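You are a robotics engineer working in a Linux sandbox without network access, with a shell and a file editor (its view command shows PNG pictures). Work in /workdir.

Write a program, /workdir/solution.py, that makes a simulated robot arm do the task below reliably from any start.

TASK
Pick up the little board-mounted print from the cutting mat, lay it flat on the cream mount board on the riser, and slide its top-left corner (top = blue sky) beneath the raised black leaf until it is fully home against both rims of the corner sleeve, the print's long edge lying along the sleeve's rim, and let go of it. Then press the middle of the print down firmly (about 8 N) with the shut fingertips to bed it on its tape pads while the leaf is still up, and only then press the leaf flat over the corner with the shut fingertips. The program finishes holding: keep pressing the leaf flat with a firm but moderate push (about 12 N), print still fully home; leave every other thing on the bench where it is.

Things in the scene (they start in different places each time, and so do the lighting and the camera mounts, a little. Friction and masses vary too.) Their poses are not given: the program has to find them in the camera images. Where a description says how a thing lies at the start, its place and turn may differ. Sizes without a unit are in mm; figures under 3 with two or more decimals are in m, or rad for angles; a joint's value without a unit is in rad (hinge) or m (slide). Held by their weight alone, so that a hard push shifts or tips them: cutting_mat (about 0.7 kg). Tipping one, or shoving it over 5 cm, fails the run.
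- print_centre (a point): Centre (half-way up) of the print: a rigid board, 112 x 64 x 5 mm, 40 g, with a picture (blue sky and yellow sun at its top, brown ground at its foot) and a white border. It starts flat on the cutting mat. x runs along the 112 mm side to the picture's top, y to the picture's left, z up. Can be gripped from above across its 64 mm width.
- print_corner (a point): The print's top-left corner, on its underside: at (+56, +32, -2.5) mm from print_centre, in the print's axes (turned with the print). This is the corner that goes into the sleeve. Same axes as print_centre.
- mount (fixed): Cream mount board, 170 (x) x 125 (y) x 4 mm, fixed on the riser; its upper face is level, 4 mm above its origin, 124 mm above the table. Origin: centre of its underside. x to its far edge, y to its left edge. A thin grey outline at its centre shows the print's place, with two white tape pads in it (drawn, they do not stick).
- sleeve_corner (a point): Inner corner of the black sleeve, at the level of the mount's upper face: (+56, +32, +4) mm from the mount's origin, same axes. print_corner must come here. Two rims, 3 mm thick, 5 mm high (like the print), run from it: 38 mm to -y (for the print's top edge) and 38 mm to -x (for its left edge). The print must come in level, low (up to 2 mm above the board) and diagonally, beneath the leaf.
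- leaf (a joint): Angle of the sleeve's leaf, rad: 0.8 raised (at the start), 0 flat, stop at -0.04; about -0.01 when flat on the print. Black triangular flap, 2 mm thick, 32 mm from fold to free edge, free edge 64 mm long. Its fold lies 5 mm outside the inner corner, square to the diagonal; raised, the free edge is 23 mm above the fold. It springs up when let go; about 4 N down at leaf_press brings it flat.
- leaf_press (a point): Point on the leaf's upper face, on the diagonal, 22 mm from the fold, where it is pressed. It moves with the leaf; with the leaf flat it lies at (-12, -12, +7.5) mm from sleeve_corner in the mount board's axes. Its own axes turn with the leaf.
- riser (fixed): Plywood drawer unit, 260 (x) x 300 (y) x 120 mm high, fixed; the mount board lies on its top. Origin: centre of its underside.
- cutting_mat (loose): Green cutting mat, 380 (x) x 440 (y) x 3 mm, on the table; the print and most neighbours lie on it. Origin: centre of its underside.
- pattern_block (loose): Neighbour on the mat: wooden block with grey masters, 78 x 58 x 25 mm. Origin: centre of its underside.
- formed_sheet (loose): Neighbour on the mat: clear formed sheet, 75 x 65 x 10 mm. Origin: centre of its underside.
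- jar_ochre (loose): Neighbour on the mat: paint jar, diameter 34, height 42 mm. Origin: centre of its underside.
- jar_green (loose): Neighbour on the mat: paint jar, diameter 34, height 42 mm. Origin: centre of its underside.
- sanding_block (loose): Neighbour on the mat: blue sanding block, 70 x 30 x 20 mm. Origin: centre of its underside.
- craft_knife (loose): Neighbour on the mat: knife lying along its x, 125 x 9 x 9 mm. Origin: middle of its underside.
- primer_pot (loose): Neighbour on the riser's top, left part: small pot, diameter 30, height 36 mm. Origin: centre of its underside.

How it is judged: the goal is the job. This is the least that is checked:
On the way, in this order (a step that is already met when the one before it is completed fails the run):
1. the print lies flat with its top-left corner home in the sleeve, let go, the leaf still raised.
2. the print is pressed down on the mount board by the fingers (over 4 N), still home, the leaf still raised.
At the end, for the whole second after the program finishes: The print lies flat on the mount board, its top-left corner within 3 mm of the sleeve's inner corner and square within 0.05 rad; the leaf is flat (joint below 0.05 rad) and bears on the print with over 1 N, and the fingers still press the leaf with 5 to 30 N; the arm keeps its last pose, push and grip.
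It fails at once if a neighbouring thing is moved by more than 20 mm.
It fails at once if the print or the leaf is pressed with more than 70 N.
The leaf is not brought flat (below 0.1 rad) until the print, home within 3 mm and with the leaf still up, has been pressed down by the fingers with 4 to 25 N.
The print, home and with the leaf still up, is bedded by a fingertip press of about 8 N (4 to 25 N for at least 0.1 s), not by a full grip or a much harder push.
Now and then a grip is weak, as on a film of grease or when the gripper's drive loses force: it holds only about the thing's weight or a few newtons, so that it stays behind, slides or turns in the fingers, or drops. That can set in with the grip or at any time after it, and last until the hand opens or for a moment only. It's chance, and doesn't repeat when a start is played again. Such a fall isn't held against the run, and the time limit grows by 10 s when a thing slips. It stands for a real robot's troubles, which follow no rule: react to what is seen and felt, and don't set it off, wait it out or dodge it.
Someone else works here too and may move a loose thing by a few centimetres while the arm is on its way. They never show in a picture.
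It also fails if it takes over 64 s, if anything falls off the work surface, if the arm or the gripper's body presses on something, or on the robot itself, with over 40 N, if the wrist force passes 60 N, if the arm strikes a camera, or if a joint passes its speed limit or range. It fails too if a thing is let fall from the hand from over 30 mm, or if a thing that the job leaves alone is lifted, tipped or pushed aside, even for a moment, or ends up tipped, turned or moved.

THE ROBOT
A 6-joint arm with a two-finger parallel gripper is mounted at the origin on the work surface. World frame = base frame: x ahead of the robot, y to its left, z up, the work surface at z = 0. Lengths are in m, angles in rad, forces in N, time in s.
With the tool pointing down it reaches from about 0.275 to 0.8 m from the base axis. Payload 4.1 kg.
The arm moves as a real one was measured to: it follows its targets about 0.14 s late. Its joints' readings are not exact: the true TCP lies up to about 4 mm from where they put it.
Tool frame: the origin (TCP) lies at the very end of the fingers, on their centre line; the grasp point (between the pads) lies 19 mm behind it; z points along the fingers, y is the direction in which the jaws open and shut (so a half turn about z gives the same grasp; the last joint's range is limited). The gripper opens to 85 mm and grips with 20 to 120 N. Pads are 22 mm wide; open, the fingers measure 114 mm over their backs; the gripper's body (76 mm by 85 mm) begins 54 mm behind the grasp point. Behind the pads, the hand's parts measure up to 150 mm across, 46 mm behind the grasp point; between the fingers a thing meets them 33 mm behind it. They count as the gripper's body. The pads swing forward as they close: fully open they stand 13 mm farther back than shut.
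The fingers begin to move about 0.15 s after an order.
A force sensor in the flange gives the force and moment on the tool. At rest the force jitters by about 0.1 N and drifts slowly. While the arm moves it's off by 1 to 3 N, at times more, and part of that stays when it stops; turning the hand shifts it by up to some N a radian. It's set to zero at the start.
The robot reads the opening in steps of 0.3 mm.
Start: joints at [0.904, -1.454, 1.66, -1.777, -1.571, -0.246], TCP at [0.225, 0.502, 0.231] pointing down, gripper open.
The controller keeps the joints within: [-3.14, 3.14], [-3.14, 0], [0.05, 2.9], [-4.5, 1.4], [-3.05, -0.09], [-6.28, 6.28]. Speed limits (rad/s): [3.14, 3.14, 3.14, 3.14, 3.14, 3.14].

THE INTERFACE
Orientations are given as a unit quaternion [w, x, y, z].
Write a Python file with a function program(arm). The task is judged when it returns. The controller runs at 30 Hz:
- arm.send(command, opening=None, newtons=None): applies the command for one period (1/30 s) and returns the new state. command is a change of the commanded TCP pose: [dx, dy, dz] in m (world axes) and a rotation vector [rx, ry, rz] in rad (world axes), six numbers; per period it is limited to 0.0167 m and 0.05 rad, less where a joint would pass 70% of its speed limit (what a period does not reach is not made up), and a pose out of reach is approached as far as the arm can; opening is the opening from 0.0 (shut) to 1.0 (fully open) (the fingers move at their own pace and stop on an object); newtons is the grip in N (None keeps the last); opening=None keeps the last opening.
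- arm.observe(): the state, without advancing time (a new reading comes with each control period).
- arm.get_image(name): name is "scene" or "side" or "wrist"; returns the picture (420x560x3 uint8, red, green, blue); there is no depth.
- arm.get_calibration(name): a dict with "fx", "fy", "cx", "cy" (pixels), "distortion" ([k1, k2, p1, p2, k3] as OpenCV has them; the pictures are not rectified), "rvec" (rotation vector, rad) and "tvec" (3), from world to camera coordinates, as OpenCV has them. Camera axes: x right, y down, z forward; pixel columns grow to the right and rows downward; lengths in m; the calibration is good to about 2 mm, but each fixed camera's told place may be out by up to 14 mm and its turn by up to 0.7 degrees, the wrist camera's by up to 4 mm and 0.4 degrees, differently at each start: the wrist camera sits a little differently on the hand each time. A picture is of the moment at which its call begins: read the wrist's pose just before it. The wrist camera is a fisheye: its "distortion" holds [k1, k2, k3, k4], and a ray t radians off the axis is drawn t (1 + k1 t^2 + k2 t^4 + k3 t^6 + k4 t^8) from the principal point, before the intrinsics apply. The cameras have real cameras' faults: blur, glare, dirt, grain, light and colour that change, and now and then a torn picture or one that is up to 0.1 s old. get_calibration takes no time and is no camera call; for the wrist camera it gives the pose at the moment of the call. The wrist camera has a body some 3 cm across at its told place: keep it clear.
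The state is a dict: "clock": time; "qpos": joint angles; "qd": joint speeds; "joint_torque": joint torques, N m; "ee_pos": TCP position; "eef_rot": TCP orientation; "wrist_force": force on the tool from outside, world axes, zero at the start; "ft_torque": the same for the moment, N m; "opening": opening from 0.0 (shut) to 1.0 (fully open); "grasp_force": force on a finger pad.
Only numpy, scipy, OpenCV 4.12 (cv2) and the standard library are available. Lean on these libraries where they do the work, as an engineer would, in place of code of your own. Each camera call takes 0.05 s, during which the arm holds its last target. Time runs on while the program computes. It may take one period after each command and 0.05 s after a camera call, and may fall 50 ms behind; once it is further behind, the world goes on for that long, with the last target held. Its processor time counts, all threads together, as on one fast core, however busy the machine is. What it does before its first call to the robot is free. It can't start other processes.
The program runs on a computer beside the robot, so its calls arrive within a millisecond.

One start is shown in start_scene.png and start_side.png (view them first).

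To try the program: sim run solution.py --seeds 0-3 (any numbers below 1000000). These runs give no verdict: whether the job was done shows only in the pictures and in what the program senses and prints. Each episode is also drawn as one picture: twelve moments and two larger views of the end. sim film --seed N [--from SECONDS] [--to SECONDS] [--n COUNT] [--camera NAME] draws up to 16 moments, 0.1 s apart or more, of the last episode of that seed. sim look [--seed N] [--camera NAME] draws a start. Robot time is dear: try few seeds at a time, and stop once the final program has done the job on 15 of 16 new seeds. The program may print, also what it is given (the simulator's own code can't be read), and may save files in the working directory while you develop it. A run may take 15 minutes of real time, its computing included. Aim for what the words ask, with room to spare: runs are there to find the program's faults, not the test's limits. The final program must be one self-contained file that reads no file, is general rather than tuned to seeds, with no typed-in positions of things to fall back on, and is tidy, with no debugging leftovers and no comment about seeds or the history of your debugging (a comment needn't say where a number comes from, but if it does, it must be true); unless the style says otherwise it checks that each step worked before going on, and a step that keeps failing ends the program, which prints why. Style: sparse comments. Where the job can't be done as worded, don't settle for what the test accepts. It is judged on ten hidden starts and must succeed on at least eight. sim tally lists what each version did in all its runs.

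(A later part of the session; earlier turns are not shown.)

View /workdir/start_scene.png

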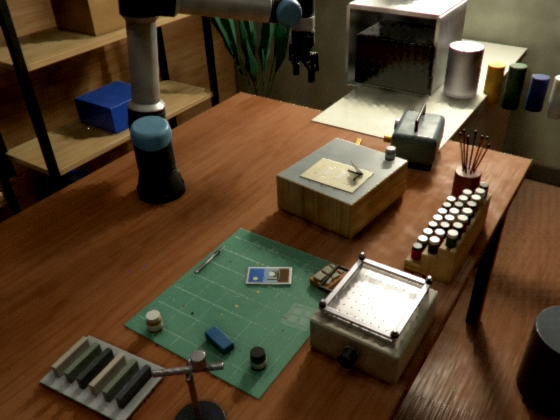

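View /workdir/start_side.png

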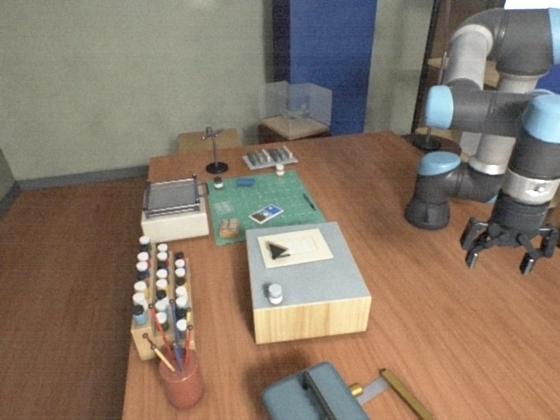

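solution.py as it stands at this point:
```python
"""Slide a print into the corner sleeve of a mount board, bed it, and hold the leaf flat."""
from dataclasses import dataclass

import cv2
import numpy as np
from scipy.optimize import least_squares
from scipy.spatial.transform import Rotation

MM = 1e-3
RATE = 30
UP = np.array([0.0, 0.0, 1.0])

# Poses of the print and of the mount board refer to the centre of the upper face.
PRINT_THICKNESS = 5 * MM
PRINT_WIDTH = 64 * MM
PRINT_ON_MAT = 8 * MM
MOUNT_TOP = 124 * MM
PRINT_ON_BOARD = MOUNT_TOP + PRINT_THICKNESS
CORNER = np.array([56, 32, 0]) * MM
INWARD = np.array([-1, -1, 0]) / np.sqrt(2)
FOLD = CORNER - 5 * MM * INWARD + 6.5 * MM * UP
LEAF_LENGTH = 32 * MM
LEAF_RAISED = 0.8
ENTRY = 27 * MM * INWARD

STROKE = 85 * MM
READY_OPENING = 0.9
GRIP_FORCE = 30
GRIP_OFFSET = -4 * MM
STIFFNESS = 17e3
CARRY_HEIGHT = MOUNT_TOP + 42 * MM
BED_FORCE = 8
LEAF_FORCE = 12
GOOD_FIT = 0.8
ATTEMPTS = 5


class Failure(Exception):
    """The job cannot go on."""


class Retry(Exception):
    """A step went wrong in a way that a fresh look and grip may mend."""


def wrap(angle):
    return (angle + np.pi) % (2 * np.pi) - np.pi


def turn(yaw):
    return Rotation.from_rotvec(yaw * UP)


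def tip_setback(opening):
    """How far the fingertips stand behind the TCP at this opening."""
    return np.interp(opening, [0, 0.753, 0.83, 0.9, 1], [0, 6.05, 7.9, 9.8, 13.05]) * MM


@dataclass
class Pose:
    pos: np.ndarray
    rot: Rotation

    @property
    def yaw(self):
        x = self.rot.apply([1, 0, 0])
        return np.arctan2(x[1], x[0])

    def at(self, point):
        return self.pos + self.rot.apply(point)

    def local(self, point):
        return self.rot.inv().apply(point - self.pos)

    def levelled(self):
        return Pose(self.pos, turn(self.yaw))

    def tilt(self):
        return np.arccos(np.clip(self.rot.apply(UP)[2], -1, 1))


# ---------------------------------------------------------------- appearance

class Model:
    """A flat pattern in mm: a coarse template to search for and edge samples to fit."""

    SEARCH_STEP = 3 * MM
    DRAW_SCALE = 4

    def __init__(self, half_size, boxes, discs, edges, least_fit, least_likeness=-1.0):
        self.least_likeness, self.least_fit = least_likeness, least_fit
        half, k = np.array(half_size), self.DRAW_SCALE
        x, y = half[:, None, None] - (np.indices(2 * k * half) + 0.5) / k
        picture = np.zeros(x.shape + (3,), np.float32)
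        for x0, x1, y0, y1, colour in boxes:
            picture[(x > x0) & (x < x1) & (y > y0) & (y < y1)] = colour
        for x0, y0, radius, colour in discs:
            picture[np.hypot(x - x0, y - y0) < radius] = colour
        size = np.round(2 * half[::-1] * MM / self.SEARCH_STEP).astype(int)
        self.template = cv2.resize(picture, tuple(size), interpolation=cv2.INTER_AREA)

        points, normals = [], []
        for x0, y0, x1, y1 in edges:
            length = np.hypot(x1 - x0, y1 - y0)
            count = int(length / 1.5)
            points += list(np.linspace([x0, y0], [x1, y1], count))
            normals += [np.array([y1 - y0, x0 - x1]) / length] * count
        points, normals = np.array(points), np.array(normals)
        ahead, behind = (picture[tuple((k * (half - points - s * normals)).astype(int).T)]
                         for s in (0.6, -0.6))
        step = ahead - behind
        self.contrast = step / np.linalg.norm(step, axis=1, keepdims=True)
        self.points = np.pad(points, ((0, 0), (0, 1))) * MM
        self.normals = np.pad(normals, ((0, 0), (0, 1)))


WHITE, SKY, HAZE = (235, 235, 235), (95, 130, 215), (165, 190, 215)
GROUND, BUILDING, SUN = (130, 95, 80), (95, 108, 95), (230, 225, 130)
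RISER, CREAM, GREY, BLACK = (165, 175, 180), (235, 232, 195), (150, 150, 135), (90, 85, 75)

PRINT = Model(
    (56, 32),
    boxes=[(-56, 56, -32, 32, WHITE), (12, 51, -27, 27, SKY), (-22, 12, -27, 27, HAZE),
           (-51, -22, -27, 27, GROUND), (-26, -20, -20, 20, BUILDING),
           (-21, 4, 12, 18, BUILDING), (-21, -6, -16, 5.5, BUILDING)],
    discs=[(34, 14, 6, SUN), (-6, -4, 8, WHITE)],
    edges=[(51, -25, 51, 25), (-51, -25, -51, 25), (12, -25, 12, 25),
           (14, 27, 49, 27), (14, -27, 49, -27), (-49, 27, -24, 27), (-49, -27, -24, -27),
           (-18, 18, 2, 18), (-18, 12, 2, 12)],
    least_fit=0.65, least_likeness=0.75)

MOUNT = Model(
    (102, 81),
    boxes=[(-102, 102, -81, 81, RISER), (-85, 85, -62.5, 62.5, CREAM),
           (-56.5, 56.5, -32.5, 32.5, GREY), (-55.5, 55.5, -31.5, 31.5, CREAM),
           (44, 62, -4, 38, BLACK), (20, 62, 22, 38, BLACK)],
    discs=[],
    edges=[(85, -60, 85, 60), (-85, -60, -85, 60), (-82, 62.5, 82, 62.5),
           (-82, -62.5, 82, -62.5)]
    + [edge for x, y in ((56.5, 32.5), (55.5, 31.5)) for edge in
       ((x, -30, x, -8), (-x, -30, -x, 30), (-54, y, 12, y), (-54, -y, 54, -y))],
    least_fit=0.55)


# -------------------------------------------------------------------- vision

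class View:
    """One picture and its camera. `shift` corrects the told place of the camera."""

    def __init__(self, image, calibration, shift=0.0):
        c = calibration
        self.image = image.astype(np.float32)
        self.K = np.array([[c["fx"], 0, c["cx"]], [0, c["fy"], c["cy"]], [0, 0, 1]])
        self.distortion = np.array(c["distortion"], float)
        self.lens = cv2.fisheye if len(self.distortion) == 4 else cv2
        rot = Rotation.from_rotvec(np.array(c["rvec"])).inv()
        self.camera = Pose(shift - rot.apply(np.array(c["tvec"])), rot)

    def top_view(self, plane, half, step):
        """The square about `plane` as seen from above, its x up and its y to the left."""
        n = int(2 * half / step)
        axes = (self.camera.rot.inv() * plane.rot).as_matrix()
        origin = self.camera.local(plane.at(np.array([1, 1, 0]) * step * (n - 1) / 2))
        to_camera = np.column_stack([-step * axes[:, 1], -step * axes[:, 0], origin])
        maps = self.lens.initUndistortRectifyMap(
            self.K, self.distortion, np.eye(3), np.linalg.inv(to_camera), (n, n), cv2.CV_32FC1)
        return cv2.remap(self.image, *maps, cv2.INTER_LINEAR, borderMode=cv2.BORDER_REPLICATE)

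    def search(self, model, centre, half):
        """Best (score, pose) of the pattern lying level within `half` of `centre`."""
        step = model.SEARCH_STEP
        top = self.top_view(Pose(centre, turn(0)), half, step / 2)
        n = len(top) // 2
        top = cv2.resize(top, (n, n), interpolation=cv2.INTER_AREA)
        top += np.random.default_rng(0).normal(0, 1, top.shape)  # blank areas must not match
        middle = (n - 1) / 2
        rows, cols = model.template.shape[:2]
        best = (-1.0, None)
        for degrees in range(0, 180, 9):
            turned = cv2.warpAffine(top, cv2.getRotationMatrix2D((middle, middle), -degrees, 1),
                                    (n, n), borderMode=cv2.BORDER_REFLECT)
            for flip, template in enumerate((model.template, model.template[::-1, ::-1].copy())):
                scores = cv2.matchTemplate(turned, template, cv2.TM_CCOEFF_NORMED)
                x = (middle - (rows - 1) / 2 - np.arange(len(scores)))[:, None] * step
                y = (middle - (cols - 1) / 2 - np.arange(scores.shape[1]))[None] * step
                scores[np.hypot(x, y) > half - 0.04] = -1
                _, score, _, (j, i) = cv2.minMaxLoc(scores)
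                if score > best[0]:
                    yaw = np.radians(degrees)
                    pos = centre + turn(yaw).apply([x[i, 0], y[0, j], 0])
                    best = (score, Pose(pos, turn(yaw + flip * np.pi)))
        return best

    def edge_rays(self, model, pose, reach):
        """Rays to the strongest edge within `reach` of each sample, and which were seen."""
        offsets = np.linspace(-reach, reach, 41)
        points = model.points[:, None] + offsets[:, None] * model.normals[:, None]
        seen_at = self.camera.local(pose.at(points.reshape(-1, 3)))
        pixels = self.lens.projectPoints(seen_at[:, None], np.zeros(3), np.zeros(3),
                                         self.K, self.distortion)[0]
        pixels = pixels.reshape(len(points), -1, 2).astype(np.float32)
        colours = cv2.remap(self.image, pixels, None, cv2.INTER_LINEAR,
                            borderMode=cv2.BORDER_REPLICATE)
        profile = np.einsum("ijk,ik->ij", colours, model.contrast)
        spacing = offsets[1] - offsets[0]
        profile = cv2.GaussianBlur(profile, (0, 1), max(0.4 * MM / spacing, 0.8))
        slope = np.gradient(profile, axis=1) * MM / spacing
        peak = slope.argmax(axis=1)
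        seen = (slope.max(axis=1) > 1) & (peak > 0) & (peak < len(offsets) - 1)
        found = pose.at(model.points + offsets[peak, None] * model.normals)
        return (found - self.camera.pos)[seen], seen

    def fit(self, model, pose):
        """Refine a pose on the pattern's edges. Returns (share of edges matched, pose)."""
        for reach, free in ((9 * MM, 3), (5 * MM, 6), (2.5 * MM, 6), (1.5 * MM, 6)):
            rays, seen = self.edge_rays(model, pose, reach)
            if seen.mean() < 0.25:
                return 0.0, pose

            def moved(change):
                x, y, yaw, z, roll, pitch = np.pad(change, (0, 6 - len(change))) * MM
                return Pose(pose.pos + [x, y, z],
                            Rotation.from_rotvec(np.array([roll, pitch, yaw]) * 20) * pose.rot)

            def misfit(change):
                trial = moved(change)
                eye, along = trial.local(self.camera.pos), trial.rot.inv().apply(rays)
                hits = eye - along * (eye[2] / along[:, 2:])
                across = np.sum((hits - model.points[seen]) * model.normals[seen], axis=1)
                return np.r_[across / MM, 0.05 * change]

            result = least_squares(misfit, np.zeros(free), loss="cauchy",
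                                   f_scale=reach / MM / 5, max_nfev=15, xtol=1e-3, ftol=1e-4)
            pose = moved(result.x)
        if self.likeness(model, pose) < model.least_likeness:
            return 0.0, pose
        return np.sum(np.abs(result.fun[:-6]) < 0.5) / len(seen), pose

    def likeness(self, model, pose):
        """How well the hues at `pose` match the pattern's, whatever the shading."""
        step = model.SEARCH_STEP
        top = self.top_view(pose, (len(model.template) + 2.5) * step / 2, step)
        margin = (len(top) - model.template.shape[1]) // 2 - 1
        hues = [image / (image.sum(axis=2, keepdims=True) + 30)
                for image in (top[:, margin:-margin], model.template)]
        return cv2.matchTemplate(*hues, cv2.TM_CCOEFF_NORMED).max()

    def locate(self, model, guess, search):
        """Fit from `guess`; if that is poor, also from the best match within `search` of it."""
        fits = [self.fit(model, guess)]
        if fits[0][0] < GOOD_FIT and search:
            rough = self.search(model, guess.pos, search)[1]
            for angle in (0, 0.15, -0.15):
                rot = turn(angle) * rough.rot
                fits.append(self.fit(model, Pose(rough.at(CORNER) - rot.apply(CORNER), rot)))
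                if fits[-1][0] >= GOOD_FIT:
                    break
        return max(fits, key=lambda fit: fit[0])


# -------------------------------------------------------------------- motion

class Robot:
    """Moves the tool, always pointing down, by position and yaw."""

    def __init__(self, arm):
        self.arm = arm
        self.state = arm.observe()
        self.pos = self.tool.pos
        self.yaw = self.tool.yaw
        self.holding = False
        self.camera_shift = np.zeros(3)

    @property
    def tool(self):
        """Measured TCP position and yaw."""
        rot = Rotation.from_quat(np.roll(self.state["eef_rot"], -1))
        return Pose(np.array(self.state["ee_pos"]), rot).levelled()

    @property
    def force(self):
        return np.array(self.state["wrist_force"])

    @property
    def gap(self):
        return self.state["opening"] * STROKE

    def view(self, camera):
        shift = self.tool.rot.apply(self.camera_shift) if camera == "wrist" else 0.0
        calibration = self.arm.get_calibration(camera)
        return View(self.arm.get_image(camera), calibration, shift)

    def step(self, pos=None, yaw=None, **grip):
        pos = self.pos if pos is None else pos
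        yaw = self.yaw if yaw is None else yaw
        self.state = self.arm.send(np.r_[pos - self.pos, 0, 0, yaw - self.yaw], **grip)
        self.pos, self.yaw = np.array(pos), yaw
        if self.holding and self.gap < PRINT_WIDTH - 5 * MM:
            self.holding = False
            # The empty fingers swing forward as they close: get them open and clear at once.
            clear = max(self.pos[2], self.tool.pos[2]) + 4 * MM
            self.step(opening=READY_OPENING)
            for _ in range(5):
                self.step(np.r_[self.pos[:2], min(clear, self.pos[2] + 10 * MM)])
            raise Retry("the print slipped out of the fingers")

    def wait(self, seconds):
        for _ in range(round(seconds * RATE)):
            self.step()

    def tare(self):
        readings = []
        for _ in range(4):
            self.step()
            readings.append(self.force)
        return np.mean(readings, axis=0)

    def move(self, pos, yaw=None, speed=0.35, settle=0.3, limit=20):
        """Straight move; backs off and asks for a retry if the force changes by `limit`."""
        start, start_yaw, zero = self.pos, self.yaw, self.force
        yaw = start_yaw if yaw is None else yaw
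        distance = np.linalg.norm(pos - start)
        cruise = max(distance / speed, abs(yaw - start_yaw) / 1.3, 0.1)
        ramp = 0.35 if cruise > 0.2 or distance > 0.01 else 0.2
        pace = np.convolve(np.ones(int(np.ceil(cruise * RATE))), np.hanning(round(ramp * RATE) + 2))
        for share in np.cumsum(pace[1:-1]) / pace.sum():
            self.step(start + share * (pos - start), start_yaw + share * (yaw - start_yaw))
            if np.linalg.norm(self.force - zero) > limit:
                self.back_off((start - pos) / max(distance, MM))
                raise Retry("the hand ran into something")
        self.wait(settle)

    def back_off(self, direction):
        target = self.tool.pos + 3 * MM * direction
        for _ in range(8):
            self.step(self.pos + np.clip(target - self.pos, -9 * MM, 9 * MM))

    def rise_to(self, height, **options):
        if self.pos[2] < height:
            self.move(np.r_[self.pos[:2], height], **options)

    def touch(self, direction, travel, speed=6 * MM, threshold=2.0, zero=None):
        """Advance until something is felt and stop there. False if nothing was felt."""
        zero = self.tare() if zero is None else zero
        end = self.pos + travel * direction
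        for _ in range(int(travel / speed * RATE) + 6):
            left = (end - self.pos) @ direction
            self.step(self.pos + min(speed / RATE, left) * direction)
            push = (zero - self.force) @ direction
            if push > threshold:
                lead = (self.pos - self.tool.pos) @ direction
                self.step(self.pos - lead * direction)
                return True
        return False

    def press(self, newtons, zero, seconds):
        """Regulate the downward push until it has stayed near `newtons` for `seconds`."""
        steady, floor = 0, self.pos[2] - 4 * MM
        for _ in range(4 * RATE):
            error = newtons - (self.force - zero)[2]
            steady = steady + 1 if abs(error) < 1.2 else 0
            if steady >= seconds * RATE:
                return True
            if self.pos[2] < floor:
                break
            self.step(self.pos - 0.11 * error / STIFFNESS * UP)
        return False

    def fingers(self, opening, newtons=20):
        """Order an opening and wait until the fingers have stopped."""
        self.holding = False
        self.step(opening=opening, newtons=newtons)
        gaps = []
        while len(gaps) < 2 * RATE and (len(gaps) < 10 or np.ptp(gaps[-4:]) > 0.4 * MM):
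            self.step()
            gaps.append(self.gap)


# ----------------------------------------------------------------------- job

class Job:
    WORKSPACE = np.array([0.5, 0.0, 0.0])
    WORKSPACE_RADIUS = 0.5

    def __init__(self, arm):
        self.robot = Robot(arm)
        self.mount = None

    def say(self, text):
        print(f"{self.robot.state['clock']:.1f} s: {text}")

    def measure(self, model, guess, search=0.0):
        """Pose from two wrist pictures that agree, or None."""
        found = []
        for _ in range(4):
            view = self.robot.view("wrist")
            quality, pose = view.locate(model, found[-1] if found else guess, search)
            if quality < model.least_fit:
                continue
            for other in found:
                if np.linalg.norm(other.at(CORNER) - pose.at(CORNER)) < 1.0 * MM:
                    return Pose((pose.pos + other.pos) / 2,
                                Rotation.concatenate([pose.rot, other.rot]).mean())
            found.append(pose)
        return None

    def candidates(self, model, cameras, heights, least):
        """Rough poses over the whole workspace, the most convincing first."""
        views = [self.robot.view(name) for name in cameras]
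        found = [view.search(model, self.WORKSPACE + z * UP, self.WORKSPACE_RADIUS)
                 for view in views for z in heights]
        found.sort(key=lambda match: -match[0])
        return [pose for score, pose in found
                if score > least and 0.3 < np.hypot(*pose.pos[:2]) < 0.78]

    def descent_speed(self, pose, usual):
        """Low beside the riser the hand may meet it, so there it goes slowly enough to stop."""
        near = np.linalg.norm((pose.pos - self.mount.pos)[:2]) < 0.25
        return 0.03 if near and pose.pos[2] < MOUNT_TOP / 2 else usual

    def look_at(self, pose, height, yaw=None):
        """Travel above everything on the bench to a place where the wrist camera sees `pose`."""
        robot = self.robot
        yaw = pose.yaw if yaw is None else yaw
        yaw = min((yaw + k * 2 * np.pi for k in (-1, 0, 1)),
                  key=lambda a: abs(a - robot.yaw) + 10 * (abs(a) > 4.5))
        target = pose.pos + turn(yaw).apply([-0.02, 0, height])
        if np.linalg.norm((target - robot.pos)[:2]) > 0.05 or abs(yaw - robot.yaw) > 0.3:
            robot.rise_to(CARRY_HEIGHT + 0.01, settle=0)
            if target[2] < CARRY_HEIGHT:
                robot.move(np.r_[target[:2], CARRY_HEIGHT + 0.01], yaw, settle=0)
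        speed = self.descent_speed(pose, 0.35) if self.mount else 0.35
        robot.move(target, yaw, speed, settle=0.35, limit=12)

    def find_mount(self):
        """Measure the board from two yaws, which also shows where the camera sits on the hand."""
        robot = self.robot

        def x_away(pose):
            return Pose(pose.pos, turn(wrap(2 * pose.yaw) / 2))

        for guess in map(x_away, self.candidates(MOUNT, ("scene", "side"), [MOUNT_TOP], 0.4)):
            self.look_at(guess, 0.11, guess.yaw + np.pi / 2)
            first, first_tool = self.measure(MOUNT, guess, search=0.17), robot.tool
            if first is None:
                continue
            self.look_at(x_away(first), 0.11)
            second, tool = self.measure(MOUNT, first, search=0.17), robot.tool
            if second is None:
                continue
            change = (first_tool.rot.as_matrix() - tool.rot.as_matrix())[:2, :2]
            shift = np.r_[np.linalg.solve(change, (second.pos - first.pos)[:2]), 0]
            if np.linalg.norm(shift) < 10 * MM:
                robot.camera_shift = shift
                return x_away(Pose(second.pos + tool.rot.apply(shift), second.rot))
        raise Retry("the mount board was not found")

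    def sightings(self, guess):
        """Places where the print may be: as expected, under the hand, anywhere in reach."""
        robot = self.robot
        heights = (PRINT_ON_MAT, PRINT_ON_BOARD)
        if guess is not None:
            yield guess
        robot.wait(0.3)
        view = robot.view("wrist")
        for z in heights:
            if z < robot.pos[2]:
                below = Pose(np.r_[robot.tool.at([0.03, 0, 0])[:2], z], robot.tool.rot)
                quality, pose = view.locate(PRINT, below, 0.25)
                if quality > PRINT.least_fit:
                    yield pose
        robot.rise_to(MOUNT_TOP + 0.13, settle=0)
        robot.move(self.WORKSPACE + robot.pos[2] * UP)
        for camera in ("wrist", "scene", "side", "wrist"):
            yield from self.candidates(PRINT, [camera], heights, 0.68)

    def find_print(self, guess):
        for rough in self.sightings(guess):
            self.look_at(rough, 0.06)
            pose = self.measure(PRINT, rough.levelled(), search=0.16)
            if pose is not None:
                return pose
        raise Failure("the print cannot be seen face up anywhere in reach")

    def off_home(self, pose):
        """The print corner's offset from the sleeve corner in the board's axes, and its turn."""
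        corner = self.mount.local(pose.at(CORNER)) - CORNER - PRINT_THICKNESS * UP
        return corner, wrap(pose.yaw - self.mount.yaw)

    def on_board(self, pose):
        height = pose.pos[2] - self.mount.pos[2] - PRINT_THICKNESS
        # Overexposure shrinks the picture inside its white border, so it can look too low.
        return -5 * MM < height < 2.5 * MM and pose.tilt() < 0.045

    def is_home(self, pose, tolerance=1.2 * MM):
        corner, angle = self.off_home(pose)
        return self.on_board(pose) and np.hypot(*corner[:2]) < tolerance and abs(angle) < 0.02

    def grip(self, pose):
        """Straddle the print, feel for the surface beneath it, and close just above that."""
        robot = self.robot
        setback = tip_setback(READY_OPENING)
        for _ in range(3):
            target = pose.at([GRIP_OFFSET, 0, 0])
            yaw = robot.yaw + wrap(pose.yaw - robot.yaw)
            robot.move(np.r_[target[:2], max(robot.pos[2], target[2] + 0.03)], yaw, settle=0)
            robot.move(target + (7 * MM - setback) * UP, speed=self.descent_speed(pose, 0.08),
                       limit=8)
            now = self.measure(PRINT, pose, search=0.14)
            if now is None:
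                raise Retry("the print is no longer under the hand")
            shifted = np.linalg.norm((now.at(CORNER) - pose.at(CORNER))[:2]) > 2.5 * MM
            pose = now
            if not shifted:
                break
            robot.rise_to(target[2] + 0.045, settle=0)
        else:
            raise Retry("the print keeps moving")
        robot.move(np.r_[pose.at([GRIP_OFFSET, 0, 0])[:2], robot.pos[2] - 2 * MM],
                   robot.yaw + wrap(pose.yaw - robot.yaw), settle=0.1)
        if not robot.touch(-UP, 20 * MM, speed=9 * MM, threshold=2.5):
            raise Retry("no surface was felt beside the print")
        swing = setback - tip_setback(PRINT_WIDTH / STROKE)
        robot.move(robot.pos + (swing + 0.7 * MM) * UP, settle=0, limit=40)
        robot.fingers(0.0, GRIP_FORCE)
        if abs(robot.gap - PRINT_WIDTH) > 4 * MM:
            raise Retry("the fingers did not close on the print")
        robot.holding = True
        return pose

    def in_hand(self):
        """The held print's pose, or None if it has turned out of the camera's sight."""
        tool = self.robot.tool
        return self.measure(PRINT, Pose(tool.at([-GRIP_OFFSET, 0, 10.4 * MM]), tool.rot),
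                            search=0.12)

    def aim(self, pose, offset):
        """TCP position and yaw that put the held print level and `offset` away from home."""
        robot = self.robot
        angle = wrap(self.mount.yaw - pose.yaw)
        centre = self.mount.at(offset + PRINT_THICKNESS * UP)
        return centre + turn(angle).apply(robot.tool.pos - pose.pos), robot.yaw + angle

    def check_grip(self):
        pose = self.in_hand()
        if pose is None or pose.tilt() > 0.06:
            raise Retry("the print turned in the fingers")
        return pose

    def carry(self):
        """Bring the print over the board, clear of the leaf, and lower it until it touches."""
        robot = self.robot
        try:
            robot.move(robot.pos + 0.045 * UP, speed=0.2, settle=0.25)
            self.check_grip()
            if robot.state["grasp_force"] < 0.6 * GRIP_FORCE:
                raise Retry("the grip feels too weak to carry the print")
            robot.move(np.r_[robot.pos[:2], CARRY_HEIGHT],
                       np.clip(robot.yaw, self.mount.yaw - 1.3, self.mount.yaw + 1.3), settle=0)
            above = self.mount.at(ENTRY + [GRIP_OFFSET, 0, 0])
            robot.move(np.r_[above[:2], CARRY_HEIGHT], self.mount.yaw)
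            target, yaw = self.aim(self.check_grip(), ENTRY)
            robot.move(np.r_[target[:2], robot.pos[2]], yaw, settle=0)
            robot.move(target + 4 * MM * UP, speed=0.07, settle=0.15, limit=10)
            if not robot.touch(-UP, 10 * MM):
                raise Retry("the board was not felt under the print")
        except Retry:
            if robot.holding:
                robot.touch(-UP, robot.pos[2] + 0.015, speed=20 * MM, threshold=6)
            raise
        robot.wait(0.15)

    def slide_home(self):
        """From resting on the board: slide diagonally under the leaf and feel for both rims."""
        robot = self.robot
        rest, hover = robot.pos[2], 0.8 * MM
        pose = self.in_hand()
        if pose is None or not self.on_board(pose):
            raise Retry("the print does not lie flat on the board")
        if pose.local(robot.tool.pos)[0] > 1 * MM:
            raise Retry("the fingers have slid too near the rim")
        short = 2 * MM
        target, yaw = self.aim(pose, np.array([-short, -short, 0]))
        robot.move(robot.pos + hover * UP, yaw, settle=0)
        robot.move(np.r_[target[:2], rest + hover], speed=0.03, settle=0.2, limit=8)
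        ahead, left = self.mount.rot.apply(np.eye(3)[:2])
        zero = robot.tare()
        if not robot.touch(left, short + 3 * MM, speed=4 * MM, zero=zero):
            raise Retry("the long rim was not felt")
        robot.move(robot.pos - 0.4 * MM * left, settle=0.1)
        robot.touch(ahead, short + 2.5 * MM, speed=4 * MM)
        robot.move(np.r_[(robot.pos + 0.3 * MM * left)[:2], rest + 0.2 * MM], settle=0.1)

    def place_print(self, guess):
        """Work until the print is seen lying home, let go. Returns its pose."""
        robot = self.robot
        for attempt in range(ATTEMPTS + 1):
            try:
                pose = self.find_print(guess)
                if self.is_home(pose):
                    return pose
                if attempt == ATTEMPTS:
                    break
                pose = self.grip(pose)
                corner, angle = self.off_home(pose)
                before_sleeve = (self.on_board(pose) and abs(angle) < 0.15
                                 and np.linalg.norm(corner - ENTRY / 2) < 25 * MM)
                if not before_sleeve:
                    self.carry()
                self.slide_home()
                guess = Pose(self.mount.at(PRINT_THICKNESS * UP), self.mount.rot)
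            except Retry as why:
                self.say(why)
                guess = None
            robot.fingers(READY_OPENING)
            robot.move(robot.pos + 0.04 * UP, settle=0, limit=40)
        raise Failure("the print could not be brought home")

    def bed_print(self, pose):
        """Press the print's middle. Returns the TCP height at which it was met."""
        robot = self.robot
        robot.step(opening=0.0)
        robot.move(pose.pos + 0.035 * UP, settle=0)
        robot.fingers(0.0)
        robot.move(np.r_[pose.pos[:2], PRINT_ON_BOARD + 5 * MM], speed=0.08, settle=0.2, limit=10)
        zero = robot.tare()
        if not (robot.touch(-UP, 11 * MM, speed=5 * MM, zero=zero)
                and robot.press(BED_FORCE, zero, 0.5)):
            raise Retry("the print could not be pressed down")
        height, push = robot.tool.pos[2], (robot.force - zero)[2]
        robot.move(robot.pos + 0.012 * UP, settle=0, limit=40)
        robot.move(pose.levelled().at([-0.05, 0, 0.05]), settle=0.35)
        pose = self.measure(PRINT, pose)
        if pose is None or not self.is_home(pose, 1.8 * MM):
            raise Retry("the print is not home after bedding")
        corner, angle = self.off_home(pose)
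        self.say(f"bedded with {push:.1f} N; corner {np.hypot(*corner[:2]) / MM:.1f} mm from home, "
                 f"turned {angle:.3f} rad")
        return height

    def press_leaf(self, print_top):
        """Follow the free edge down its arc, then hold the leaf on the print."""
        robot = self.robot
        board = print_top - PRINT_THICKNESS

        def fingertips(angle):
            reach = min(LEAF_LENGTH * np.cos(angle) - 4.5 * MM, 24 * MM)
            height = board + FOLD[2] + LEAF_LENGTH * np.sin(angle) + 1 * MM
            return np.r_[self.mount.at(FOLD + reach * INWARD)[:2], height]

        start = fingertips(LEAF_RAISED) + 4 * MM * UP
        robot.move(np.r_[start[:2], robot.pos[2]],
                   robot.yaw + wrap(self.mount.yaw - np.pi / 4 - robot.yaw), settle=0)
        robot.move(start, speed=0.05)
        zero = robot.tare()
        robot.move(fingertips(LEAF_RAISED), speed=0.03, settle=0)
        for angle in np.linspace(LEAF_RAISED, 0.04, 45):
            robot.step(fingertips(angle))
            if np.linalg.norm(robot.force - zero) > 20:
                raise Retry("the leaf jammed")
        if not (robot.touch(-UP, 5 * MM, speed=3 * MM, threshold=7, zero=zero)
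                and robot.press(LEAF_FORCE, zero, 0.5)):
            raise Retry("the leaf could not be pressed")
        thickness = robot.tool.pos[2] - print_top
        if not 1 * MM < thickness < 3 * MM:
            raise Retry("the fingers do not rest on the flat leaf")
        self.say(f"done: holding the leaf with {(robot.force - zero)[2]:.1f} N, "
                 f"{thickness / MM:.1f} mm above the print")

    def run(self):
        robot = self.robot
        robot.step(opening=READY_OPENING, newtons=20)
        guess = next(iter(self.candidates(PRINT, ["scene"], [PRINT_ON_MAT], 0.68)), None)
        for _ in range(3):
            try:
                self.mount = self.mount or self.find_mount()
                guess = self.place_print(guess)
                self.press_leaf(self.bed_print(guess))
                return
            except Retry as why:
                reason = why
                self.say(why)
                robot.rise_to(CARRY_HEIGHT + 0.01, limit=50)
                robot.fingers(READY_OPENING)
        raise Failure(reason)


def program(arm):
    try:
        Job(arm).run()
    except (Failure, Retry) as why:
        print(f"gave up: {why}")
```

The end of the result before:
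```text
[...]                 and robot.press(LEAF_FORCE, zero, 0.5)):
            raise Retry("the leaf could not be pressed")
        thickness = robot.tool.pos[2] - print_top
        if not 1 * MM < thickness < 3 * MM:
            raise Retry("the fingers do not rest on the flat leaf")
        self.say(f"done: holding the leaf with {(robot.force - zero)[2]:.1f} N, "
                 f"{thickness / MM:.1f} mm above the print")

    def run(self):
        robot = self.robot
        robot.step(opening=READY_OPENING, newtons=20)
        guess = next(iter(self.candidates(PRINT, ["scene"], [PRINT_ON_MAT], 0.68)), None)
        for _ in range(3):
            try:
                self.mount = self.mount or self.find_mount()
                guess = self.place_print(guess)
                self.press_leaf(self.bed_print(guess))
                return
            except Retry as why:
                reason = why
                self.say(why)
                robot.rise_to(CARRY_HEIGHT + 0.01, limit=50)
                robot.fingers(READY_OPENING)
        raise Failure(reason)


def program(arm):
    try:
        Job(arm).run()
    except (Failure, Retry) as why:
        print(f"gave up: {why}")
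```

```bash
cd /workdir; sed -i 's/tolerance=1.2 \* MM/tolerance=1.5 * MM/; s/self.is_home(pose, 1.8 \* MM)/self.is_home(pose, 2 * MM)/; s/Returns the TCP height at which it was met/Returns the TCP height while pressing/' solution.py; sim run solution.py --seeds 100-107
```

```text
seed 100: ran (43.65 s, 3.6 s of it while the program computed)
  peaks (forces smoothed over 0.04 s; joint_speed as a share of its limit): {'wrist_N': 15.83, 'joint_speed': 0.41}
  printed:
    35.9 s: bedded with 7.9 N; corner 1.0 mm from home, turned 0.002 rad
    42.4 s: done: holding the leaf with 11.6 N, 1.9 mm above the print
seed 101: ran (40.55 s, 1.77 s of it while the program computed)
  peaks (forces smoothed over 0.04 s; joint_speed as a share of its limit): {'wrist_N': 13.88, 'joint_speed': 0.57}
  printed:
    32.8 s: bedded with 7.7 N; corner 1.0 mm from home, turned 0.001 rad
    39.2 s: done: holding the leaf with 11.7 N, 1.9 mm above the print
seed 102: ran (39.71 s, 1.99 s of it while the program computed)
  peaks (forces smoothed over 0.04 s; joint_speed as a share of its limit): {'wrist_N': 13.89, 'joint_speed': 0.41}
  printed:
    32.2 s: bedded with 7.8 N; corner 1.0 mm from home, turned -0.001 rad
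    38.4 s: done: holding the leaf with 11.5 N, 1.9 mm above the print
seed 103: ran (39.17 s, 1.92 s of it while the program computed)
  peaks (forces smoothed over 0.04 s; joint_speed as a share of its limit): {'wrist_N': 14.55, 'joint_speed': 0.43}
  printed:
    31.5 s: bedded with 8.1 N; corner 0.7 mm from home, turned 0.000 rad
    37.9 s: done: holding the leaf with 11.8 N, 1.9 mm above the print
seed 104: ran (38.32 s, 1.93 s of it while the program computed)
  peaks (forces smoothed over 0.04 s; joint_speed as a share of its limit): {'wrist_N': 14.31, 'joint_speed': 0.42}
  printed:
    30.6 s: bedded with 8.0 N; corner 1.0 mm from home, turned 0.000 rad
    37.0 s: done: holding the leaf with 11.5 N, 1.9 mm above the print
seed 105: ran (38.04 s, 1.89 s of it while the program computed)
  peaks (forces smoothed over 0.04 s; joint_speed as a share of its limit): {'wrist_N': 13.84, 'joint_speed': 0.4}
  printed:
    30.4 s: bedded with 7.8 N; corner 1.3 mm from home, turned 0.001 rad
    36.7 s: done: holding the leaf with 11.6 N, 1.9 mm above the print
seed 106: ran (37.92 s, 1.7 s of it while the program computed)
  peaks (forces smoothed over 0.04 s; joint_speed as a share of its limit): {'wrist_N': 13.81, 'joint_speed': 0.48}
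  printed:
    30.1 s: bedded with 7.9 N; corner 0.7 mm from home, turned -0.000 rad
    36.6 s: done: holding the leaf with 11.4 N, 1.9 mm above the print
seed 107: ran (38.08 s, 1.89 s of it while the program computed)
  peaks (forces smoothed over 0.04 s; joint_speed as a share of its limit): {'wrist_N': 15.56, 'joint_speed': 0.44}
  printed:
    30.4 s: bedded with 7.8 N; corner 0.8 mm from home, turned 0.000 rad
    36.8 s: done: holding the leaf with 11.9 N, 1.9 mm above the print
seed 100 drawn, picture: /workdir/pics/film_28_100.png
seed 101 drawn, picture: /workdir/pics/film_28_101.png
seed 102 drawn, picture: /workdir/pics/film_28_102.png
seed 103 drawn, picture: /workdir/pics/film_28_103.png
seed 104 drawn, picture: /workdir/pics/film_28_104.png
seed 105 drawn, picture: /workdir/pics/film_28_105.png
seed 106 drawn, picture: /workdir/pics/film_28_106.png
seed 107 drawn, picture: /workdir/pics/film_28_107.png
8 run
```

View /workdir/pics/film_28_100.png

```bash
cd /workdir; sim film --seed 105 --from 18 --to 37 --n 16 --camera wrist
```

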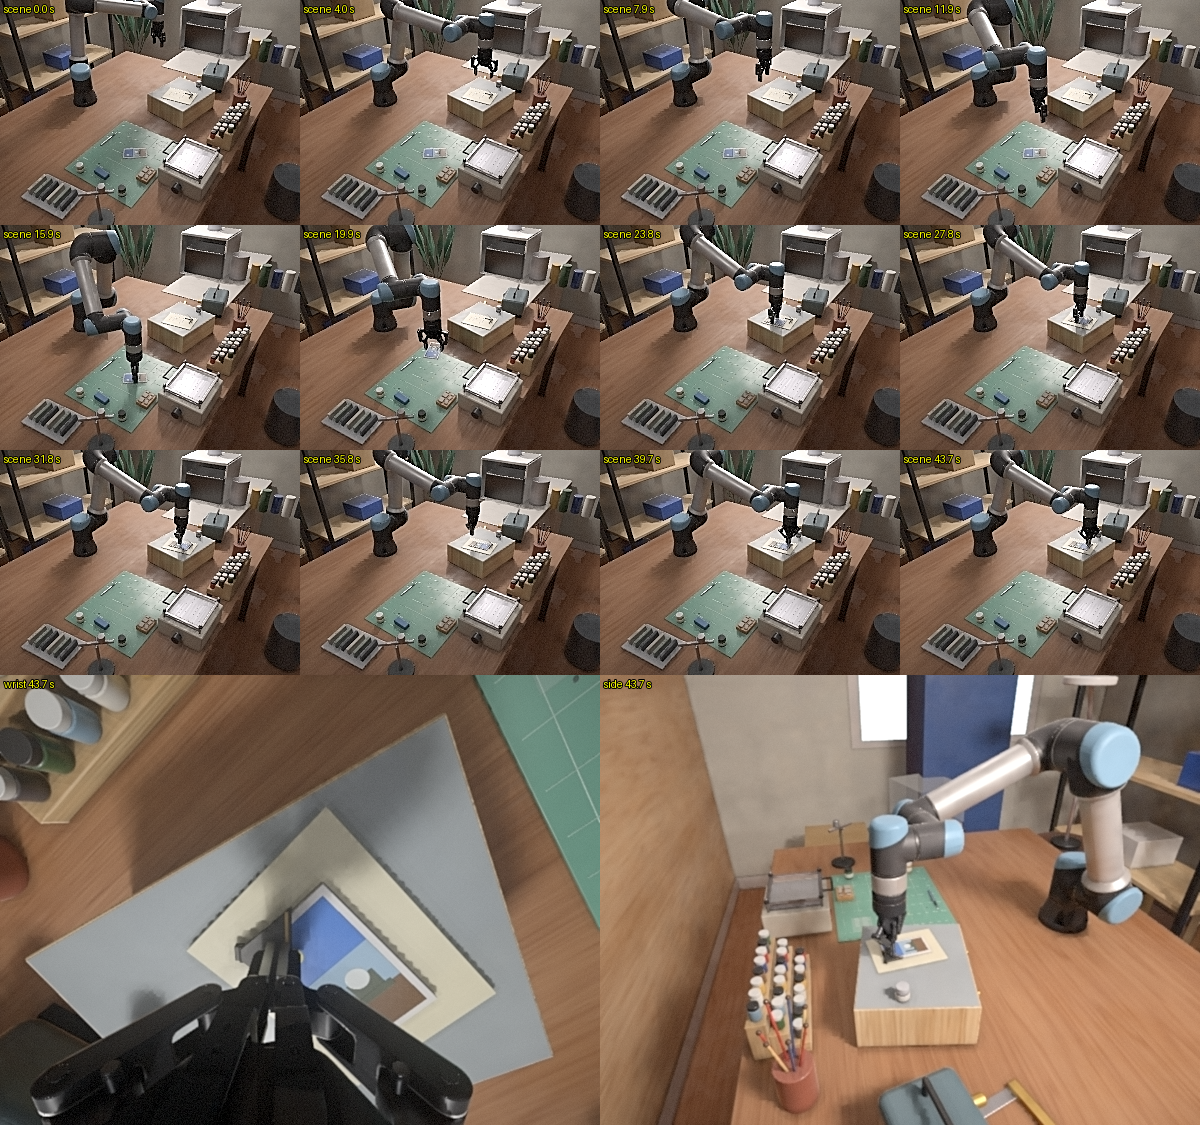

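```text
picture: /workdir/pics/part_0_105.png
```

View /workdir/pics/part_0_105.png

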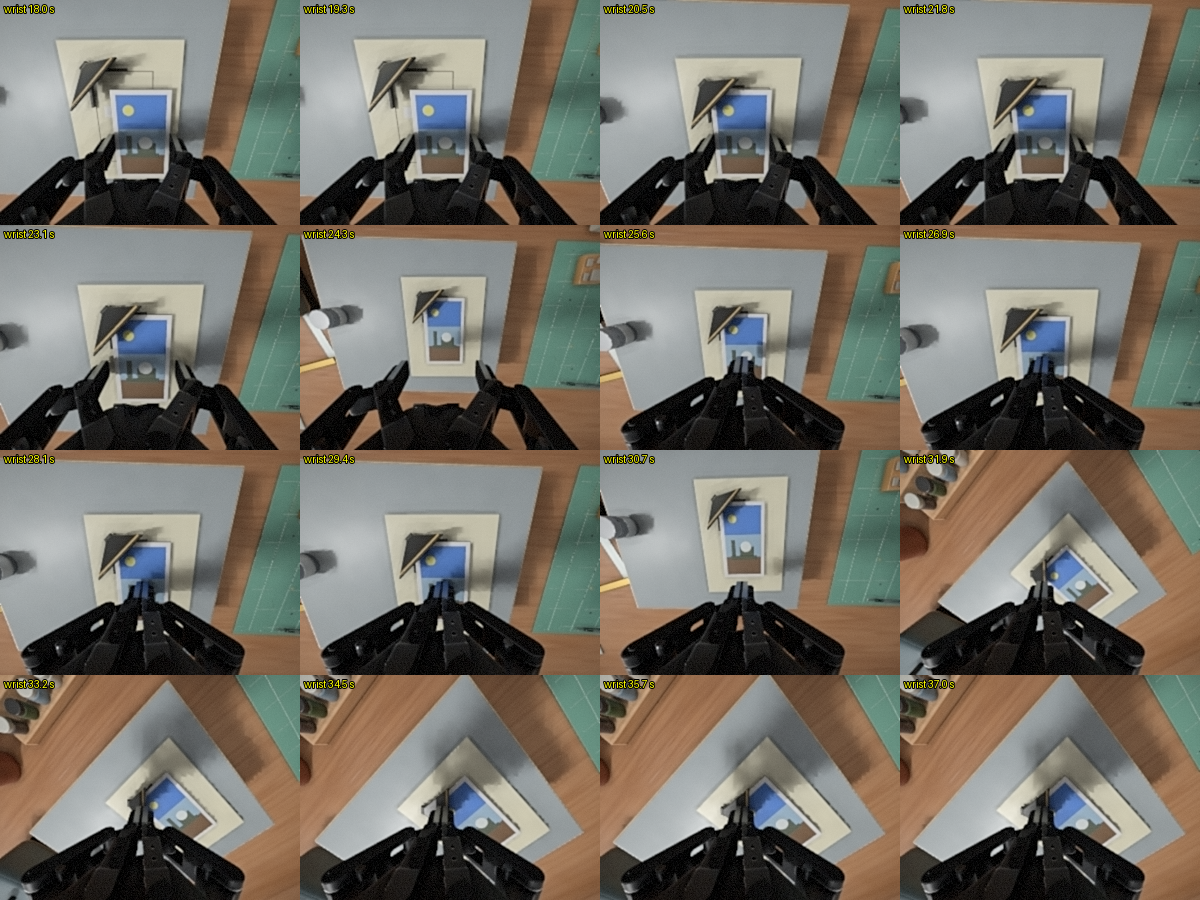

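```bash
cd /workdir; sim run solution.py --seeds 108-115
```

```text
seed 108: ran (38.87 s, 1.82 s of it while the program computed)
  peaks (forces smoothed over 0.04 s; joint_speed as a share of its limit): {'wrist_N': 15.21, 'joint_speed': 0.42}
  printed:
    31.3 s: bedded with 7.8 N; corner 0.6 mm from home, turned -0.000 rad
    37.6 s: done: holding the leaf with 11.6 N, 1.9 mm above the print
seed 109: ran (40.08 s, 1.93 s of it while the program computed)
  peaks (forces smoothed over 0.04 s; joint_speed as a share of its limit): {'wrist_N': 14.11, 'joint_speed': 0.41}
  printed:
    32.3 s: bedded with 7.8 N; corner 1.0 mm from home, turned -0.000 rad
    38.8 s: done: holding the leaf with 11.6 N, 1.9 mm above the print
seed 110: ran (38.47 s, 1.92 s of it while the program computed)
  peaks (forces smoothed over 0.04 s; joint_speed as a share of its limit): {'wrist_N': 17.41, 'joint_speed': 0.43}
  printed:
    30.7 s: bedded with 7.7 N; corner 0.8 mm from home, turned 0.001 rad
    37.2 s: done: holding the leaf with 12.0 N, 1.9 mm above the print
seed 111: ran (37.9 s, 1.72 s of it while the program computed)
  peaks (forces smoothed over 0.04 s; joint_speed as a share of its limit): {'wrist_N': 16.21, 'joint_speed': 0.44}
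  printed:
    30.1 s: bedded with 8.1 N; corner 1.0 mm from home, turned 0.001 rad
    36.6 s: done: holding the leaf with 11.8 N, 1.9 mm above the print
seed 112: ran (44.36 s, 2.02 s of it while the program computed)
  peaks (forces smoothed over 0.04 s; joint_speed as a share of its limit): {'wrist_N': 14.67, 'joint_speed': 0.45}
  printed:
    13.2 s: the print slipped out of the fingers
    36.8 s: bedded with 8.1 N; corner 0.9 mm from home, turned -0.000 rad
    43.1 s: done: holding the leaf with 11.8 N, 1.9 mm above the print
seed 113: ran (37.91 s, 1.86 s of it while the program computed)
  peaks (forces smoothed over 0.04 s; joint_speed as a share of its limit): {'wrist_N': 13.78, 'joint_speed': 0.42}
  printed:
    30.3 s: bedded with 8.3 N; corner 1.2 mm from home, turned -0.000 rad
    36.6 s: done: holding the leaf with 11.5 N, 1.9 mm above the print
seed 114: ran (37.92 s, 1.93 s of it while the program computed)
  peaks (forces smoothed over 0.04 s; joint_speed as a share of its limit): {'wrist_N': 13.67, 'joint_speed': 0.41}
  printed:
    30.3 s: bedded with 7.6 N; corner 0.9 mm from home, turned 0.001 rad
    36.6 s: done: holding the leaf with 11.7 N, 1.9 mm above the print
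seed 115: ran (37.78 s, 1.93 s of it while the program computed)
  peaks (forces smoothed over 0.04 s; joint_speed as a share of its limit): {'wrist_N': 14.04, 'joint_speed': 0.44}
  printed:
    30.3 s: bedded with 7.9 N; corner 0.9 mm from home, turned -0.000 rad
    36.5 s: done: holding the leaf with 11.8 N, 1.9 mm above the print
seed 108 drawn, picture: /workdir/pics/film_36_108.png
seed 109 drawn, picture: /workdir/pics/film_36_109.png
seed 110 drawn, picture: /workdir/pics/film_36_110.png
seed 111 drawn, picture: /workdir/pics/film_36_111.png
seed 112 drawn, picture: /workdir/pics/film_36_112.png
seed 113 drawn, picture: /workdir/pics/film_36_113.png
seed 114 drawn, picture: /workdir/pics/film_36_114.png
seed 115 drawn, picture: /workdir/pics/film_36_115.png
8 run
```

```bash
cd /workdir; python3 - <<'E'
import cv2,glob,numpy as np
fs=sorted(glob.glob('pics/film_28_1*.png')+glob.glob('pics/film_36_1*.png'))
t=[]
for f in fs:
    im=cv2.imread(f); a=cv2.resize(im[70:225,40:250],(240,170)); b=cv2.resize(im[520:675,940:1150],(240,170))
    t.append(np.hstack([np.vstack([a,b]),im[735:1075,170:510]]))
cv2.imwrite('/tmp/all.png',np.vstack([np.hstack(t[i:i+4]) for i in range(0,16,4)]))
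E
sim tally; mkdir -p dev; mv e?.py t?.py vz.py mont.py pl.py hooks.py inject.py dev.py devi.py d dev/; rm -rf __pycache__; ls
```

View /tmp/all.png

```text
version 1, e0.py: 1 runs, on seeds 0; peak wrist force 0 N, highest fall 0 mm, largest shift of a thing to be left alone 0 mm
version 2, e1.py: 6 runs, on seeds 0-5; peak wrist force 2 N, highest fall 0 mm, largest shift of a thing to be left alone 0 mm
version 3, e2.py: 1 runs, on seeds 1; peak wrist force 16 N, highest fall 0 mm, largest shift of a thing to be left alone 2 mm
version 4, dev.py: 2 runs, on seeds 0-1; peak wrist force 17 N, highest fall 0 mm, largest shift of a thing to be left alone 0 mm
version 5, dev.py: 6 runs, on seeds 0,2-6; peak wrist force 18 N, highest fall 0 mm, largest shift of a thing to be left alone 0 mm
version 6, devi.py: 4 runs, on seeds 1-3,6; peak wrist force 36 N, highest fall 115 mm, largest shift of a thing to be left alone 0 mm
version 7, solution.py as it stands: 16 runs, on seeds 100-115; peak wrist force 17 N, highest fall 0 mm, largest shift of a thing to be left alone 1 mm
dev
pics
solution.py
start_scene.png
start_side.png
```

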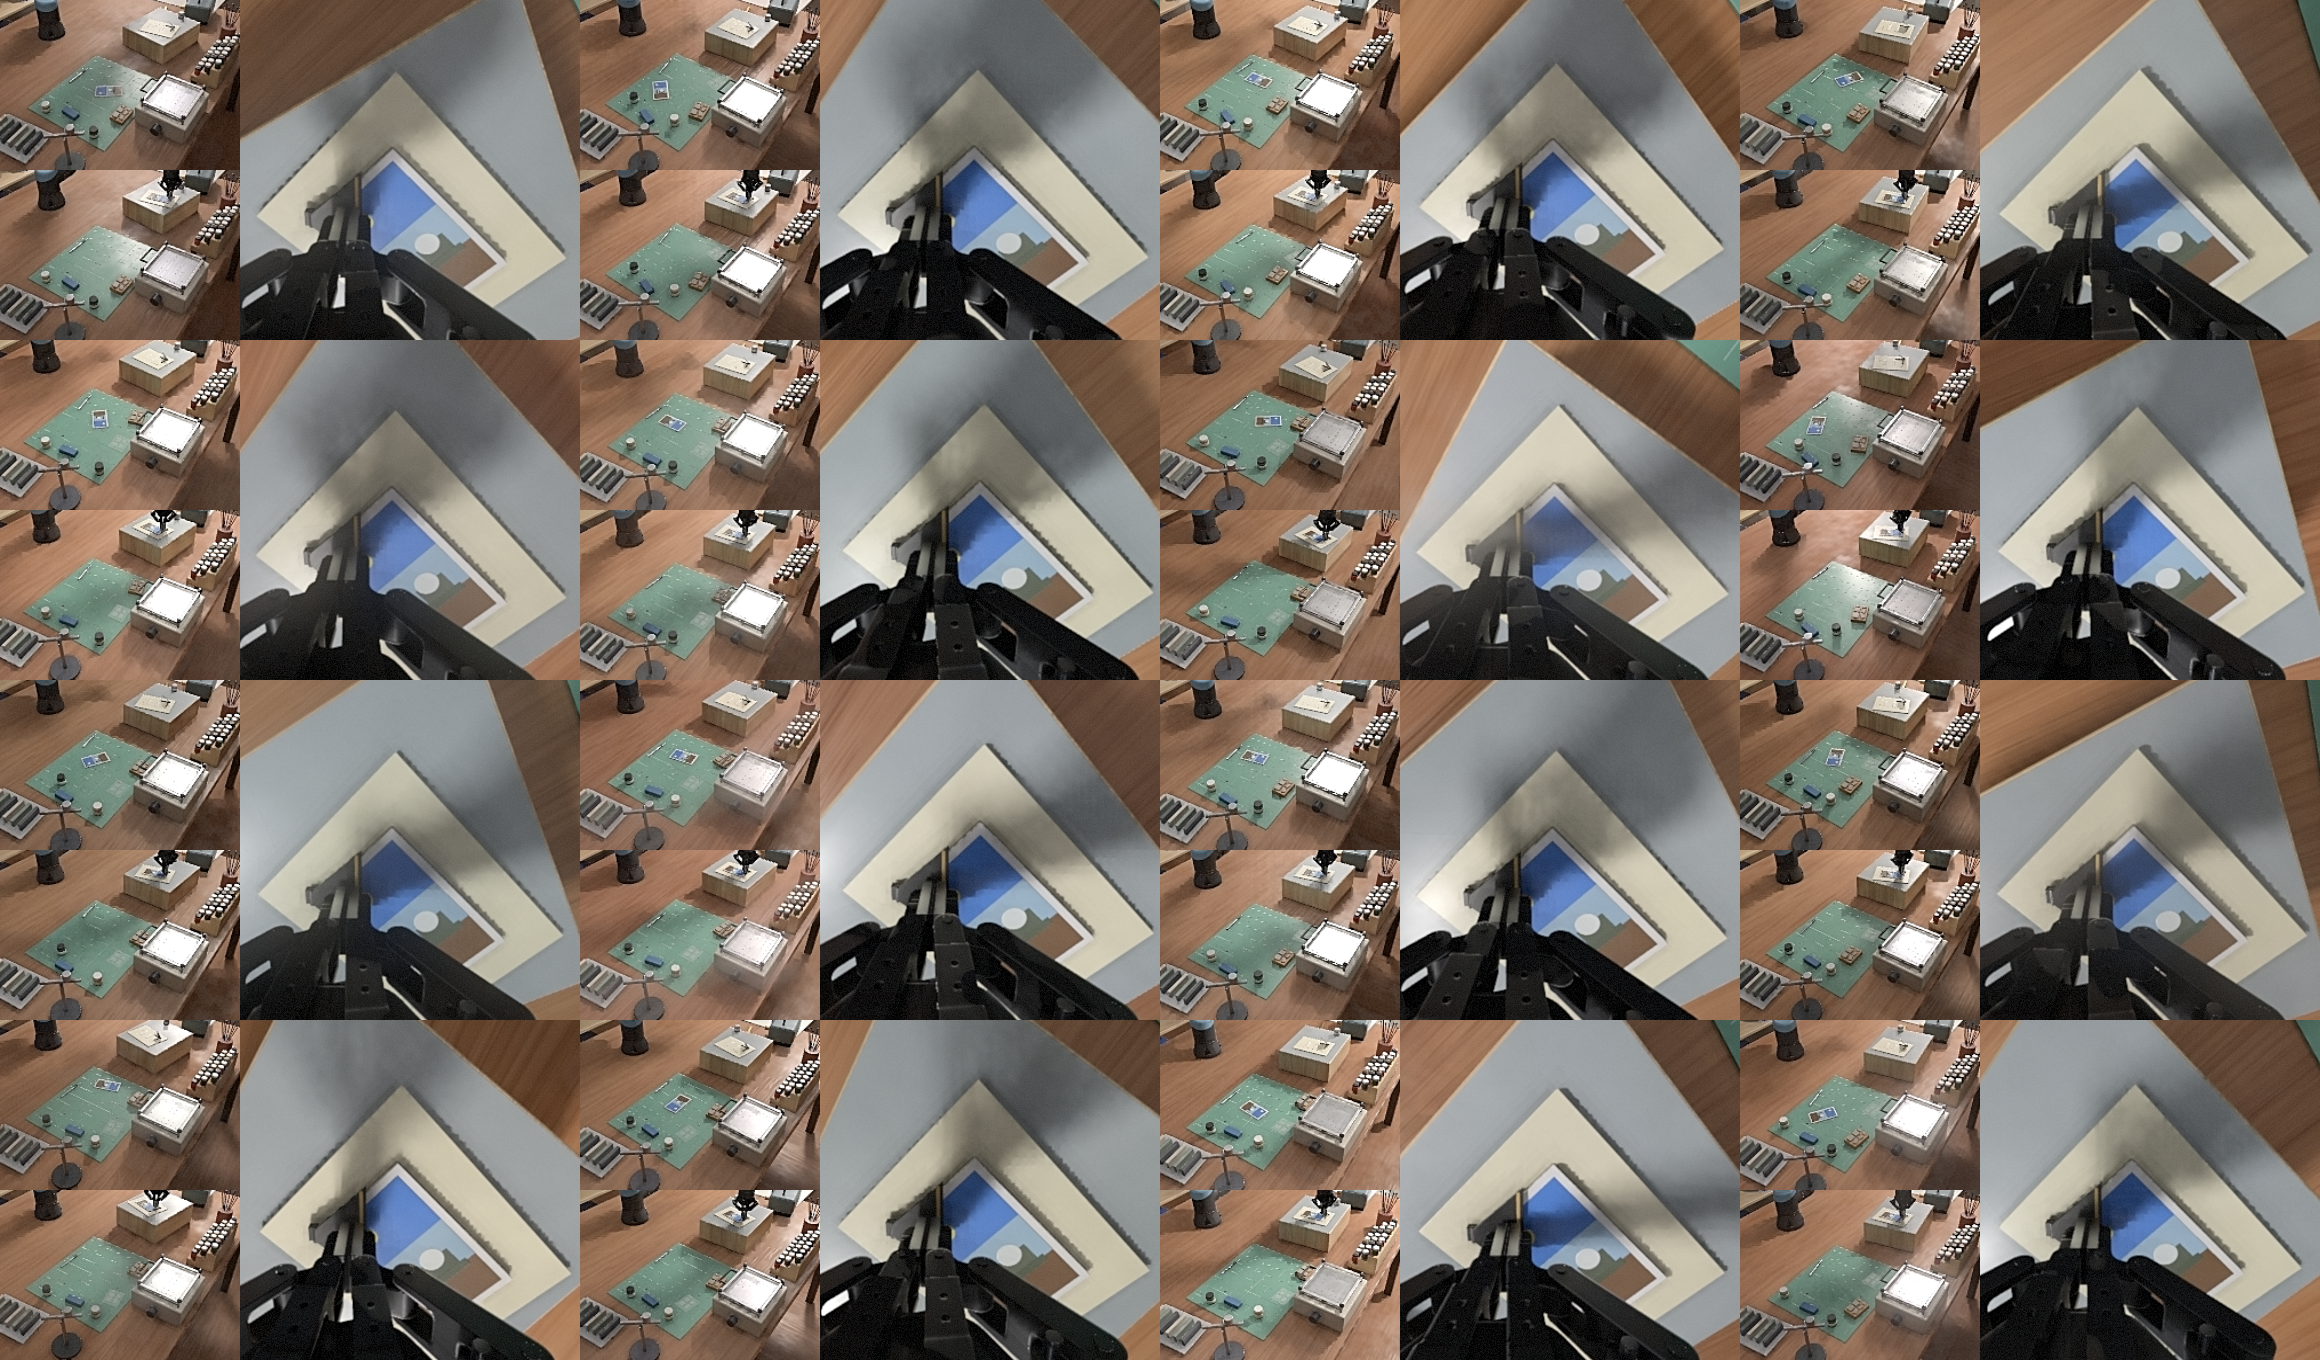

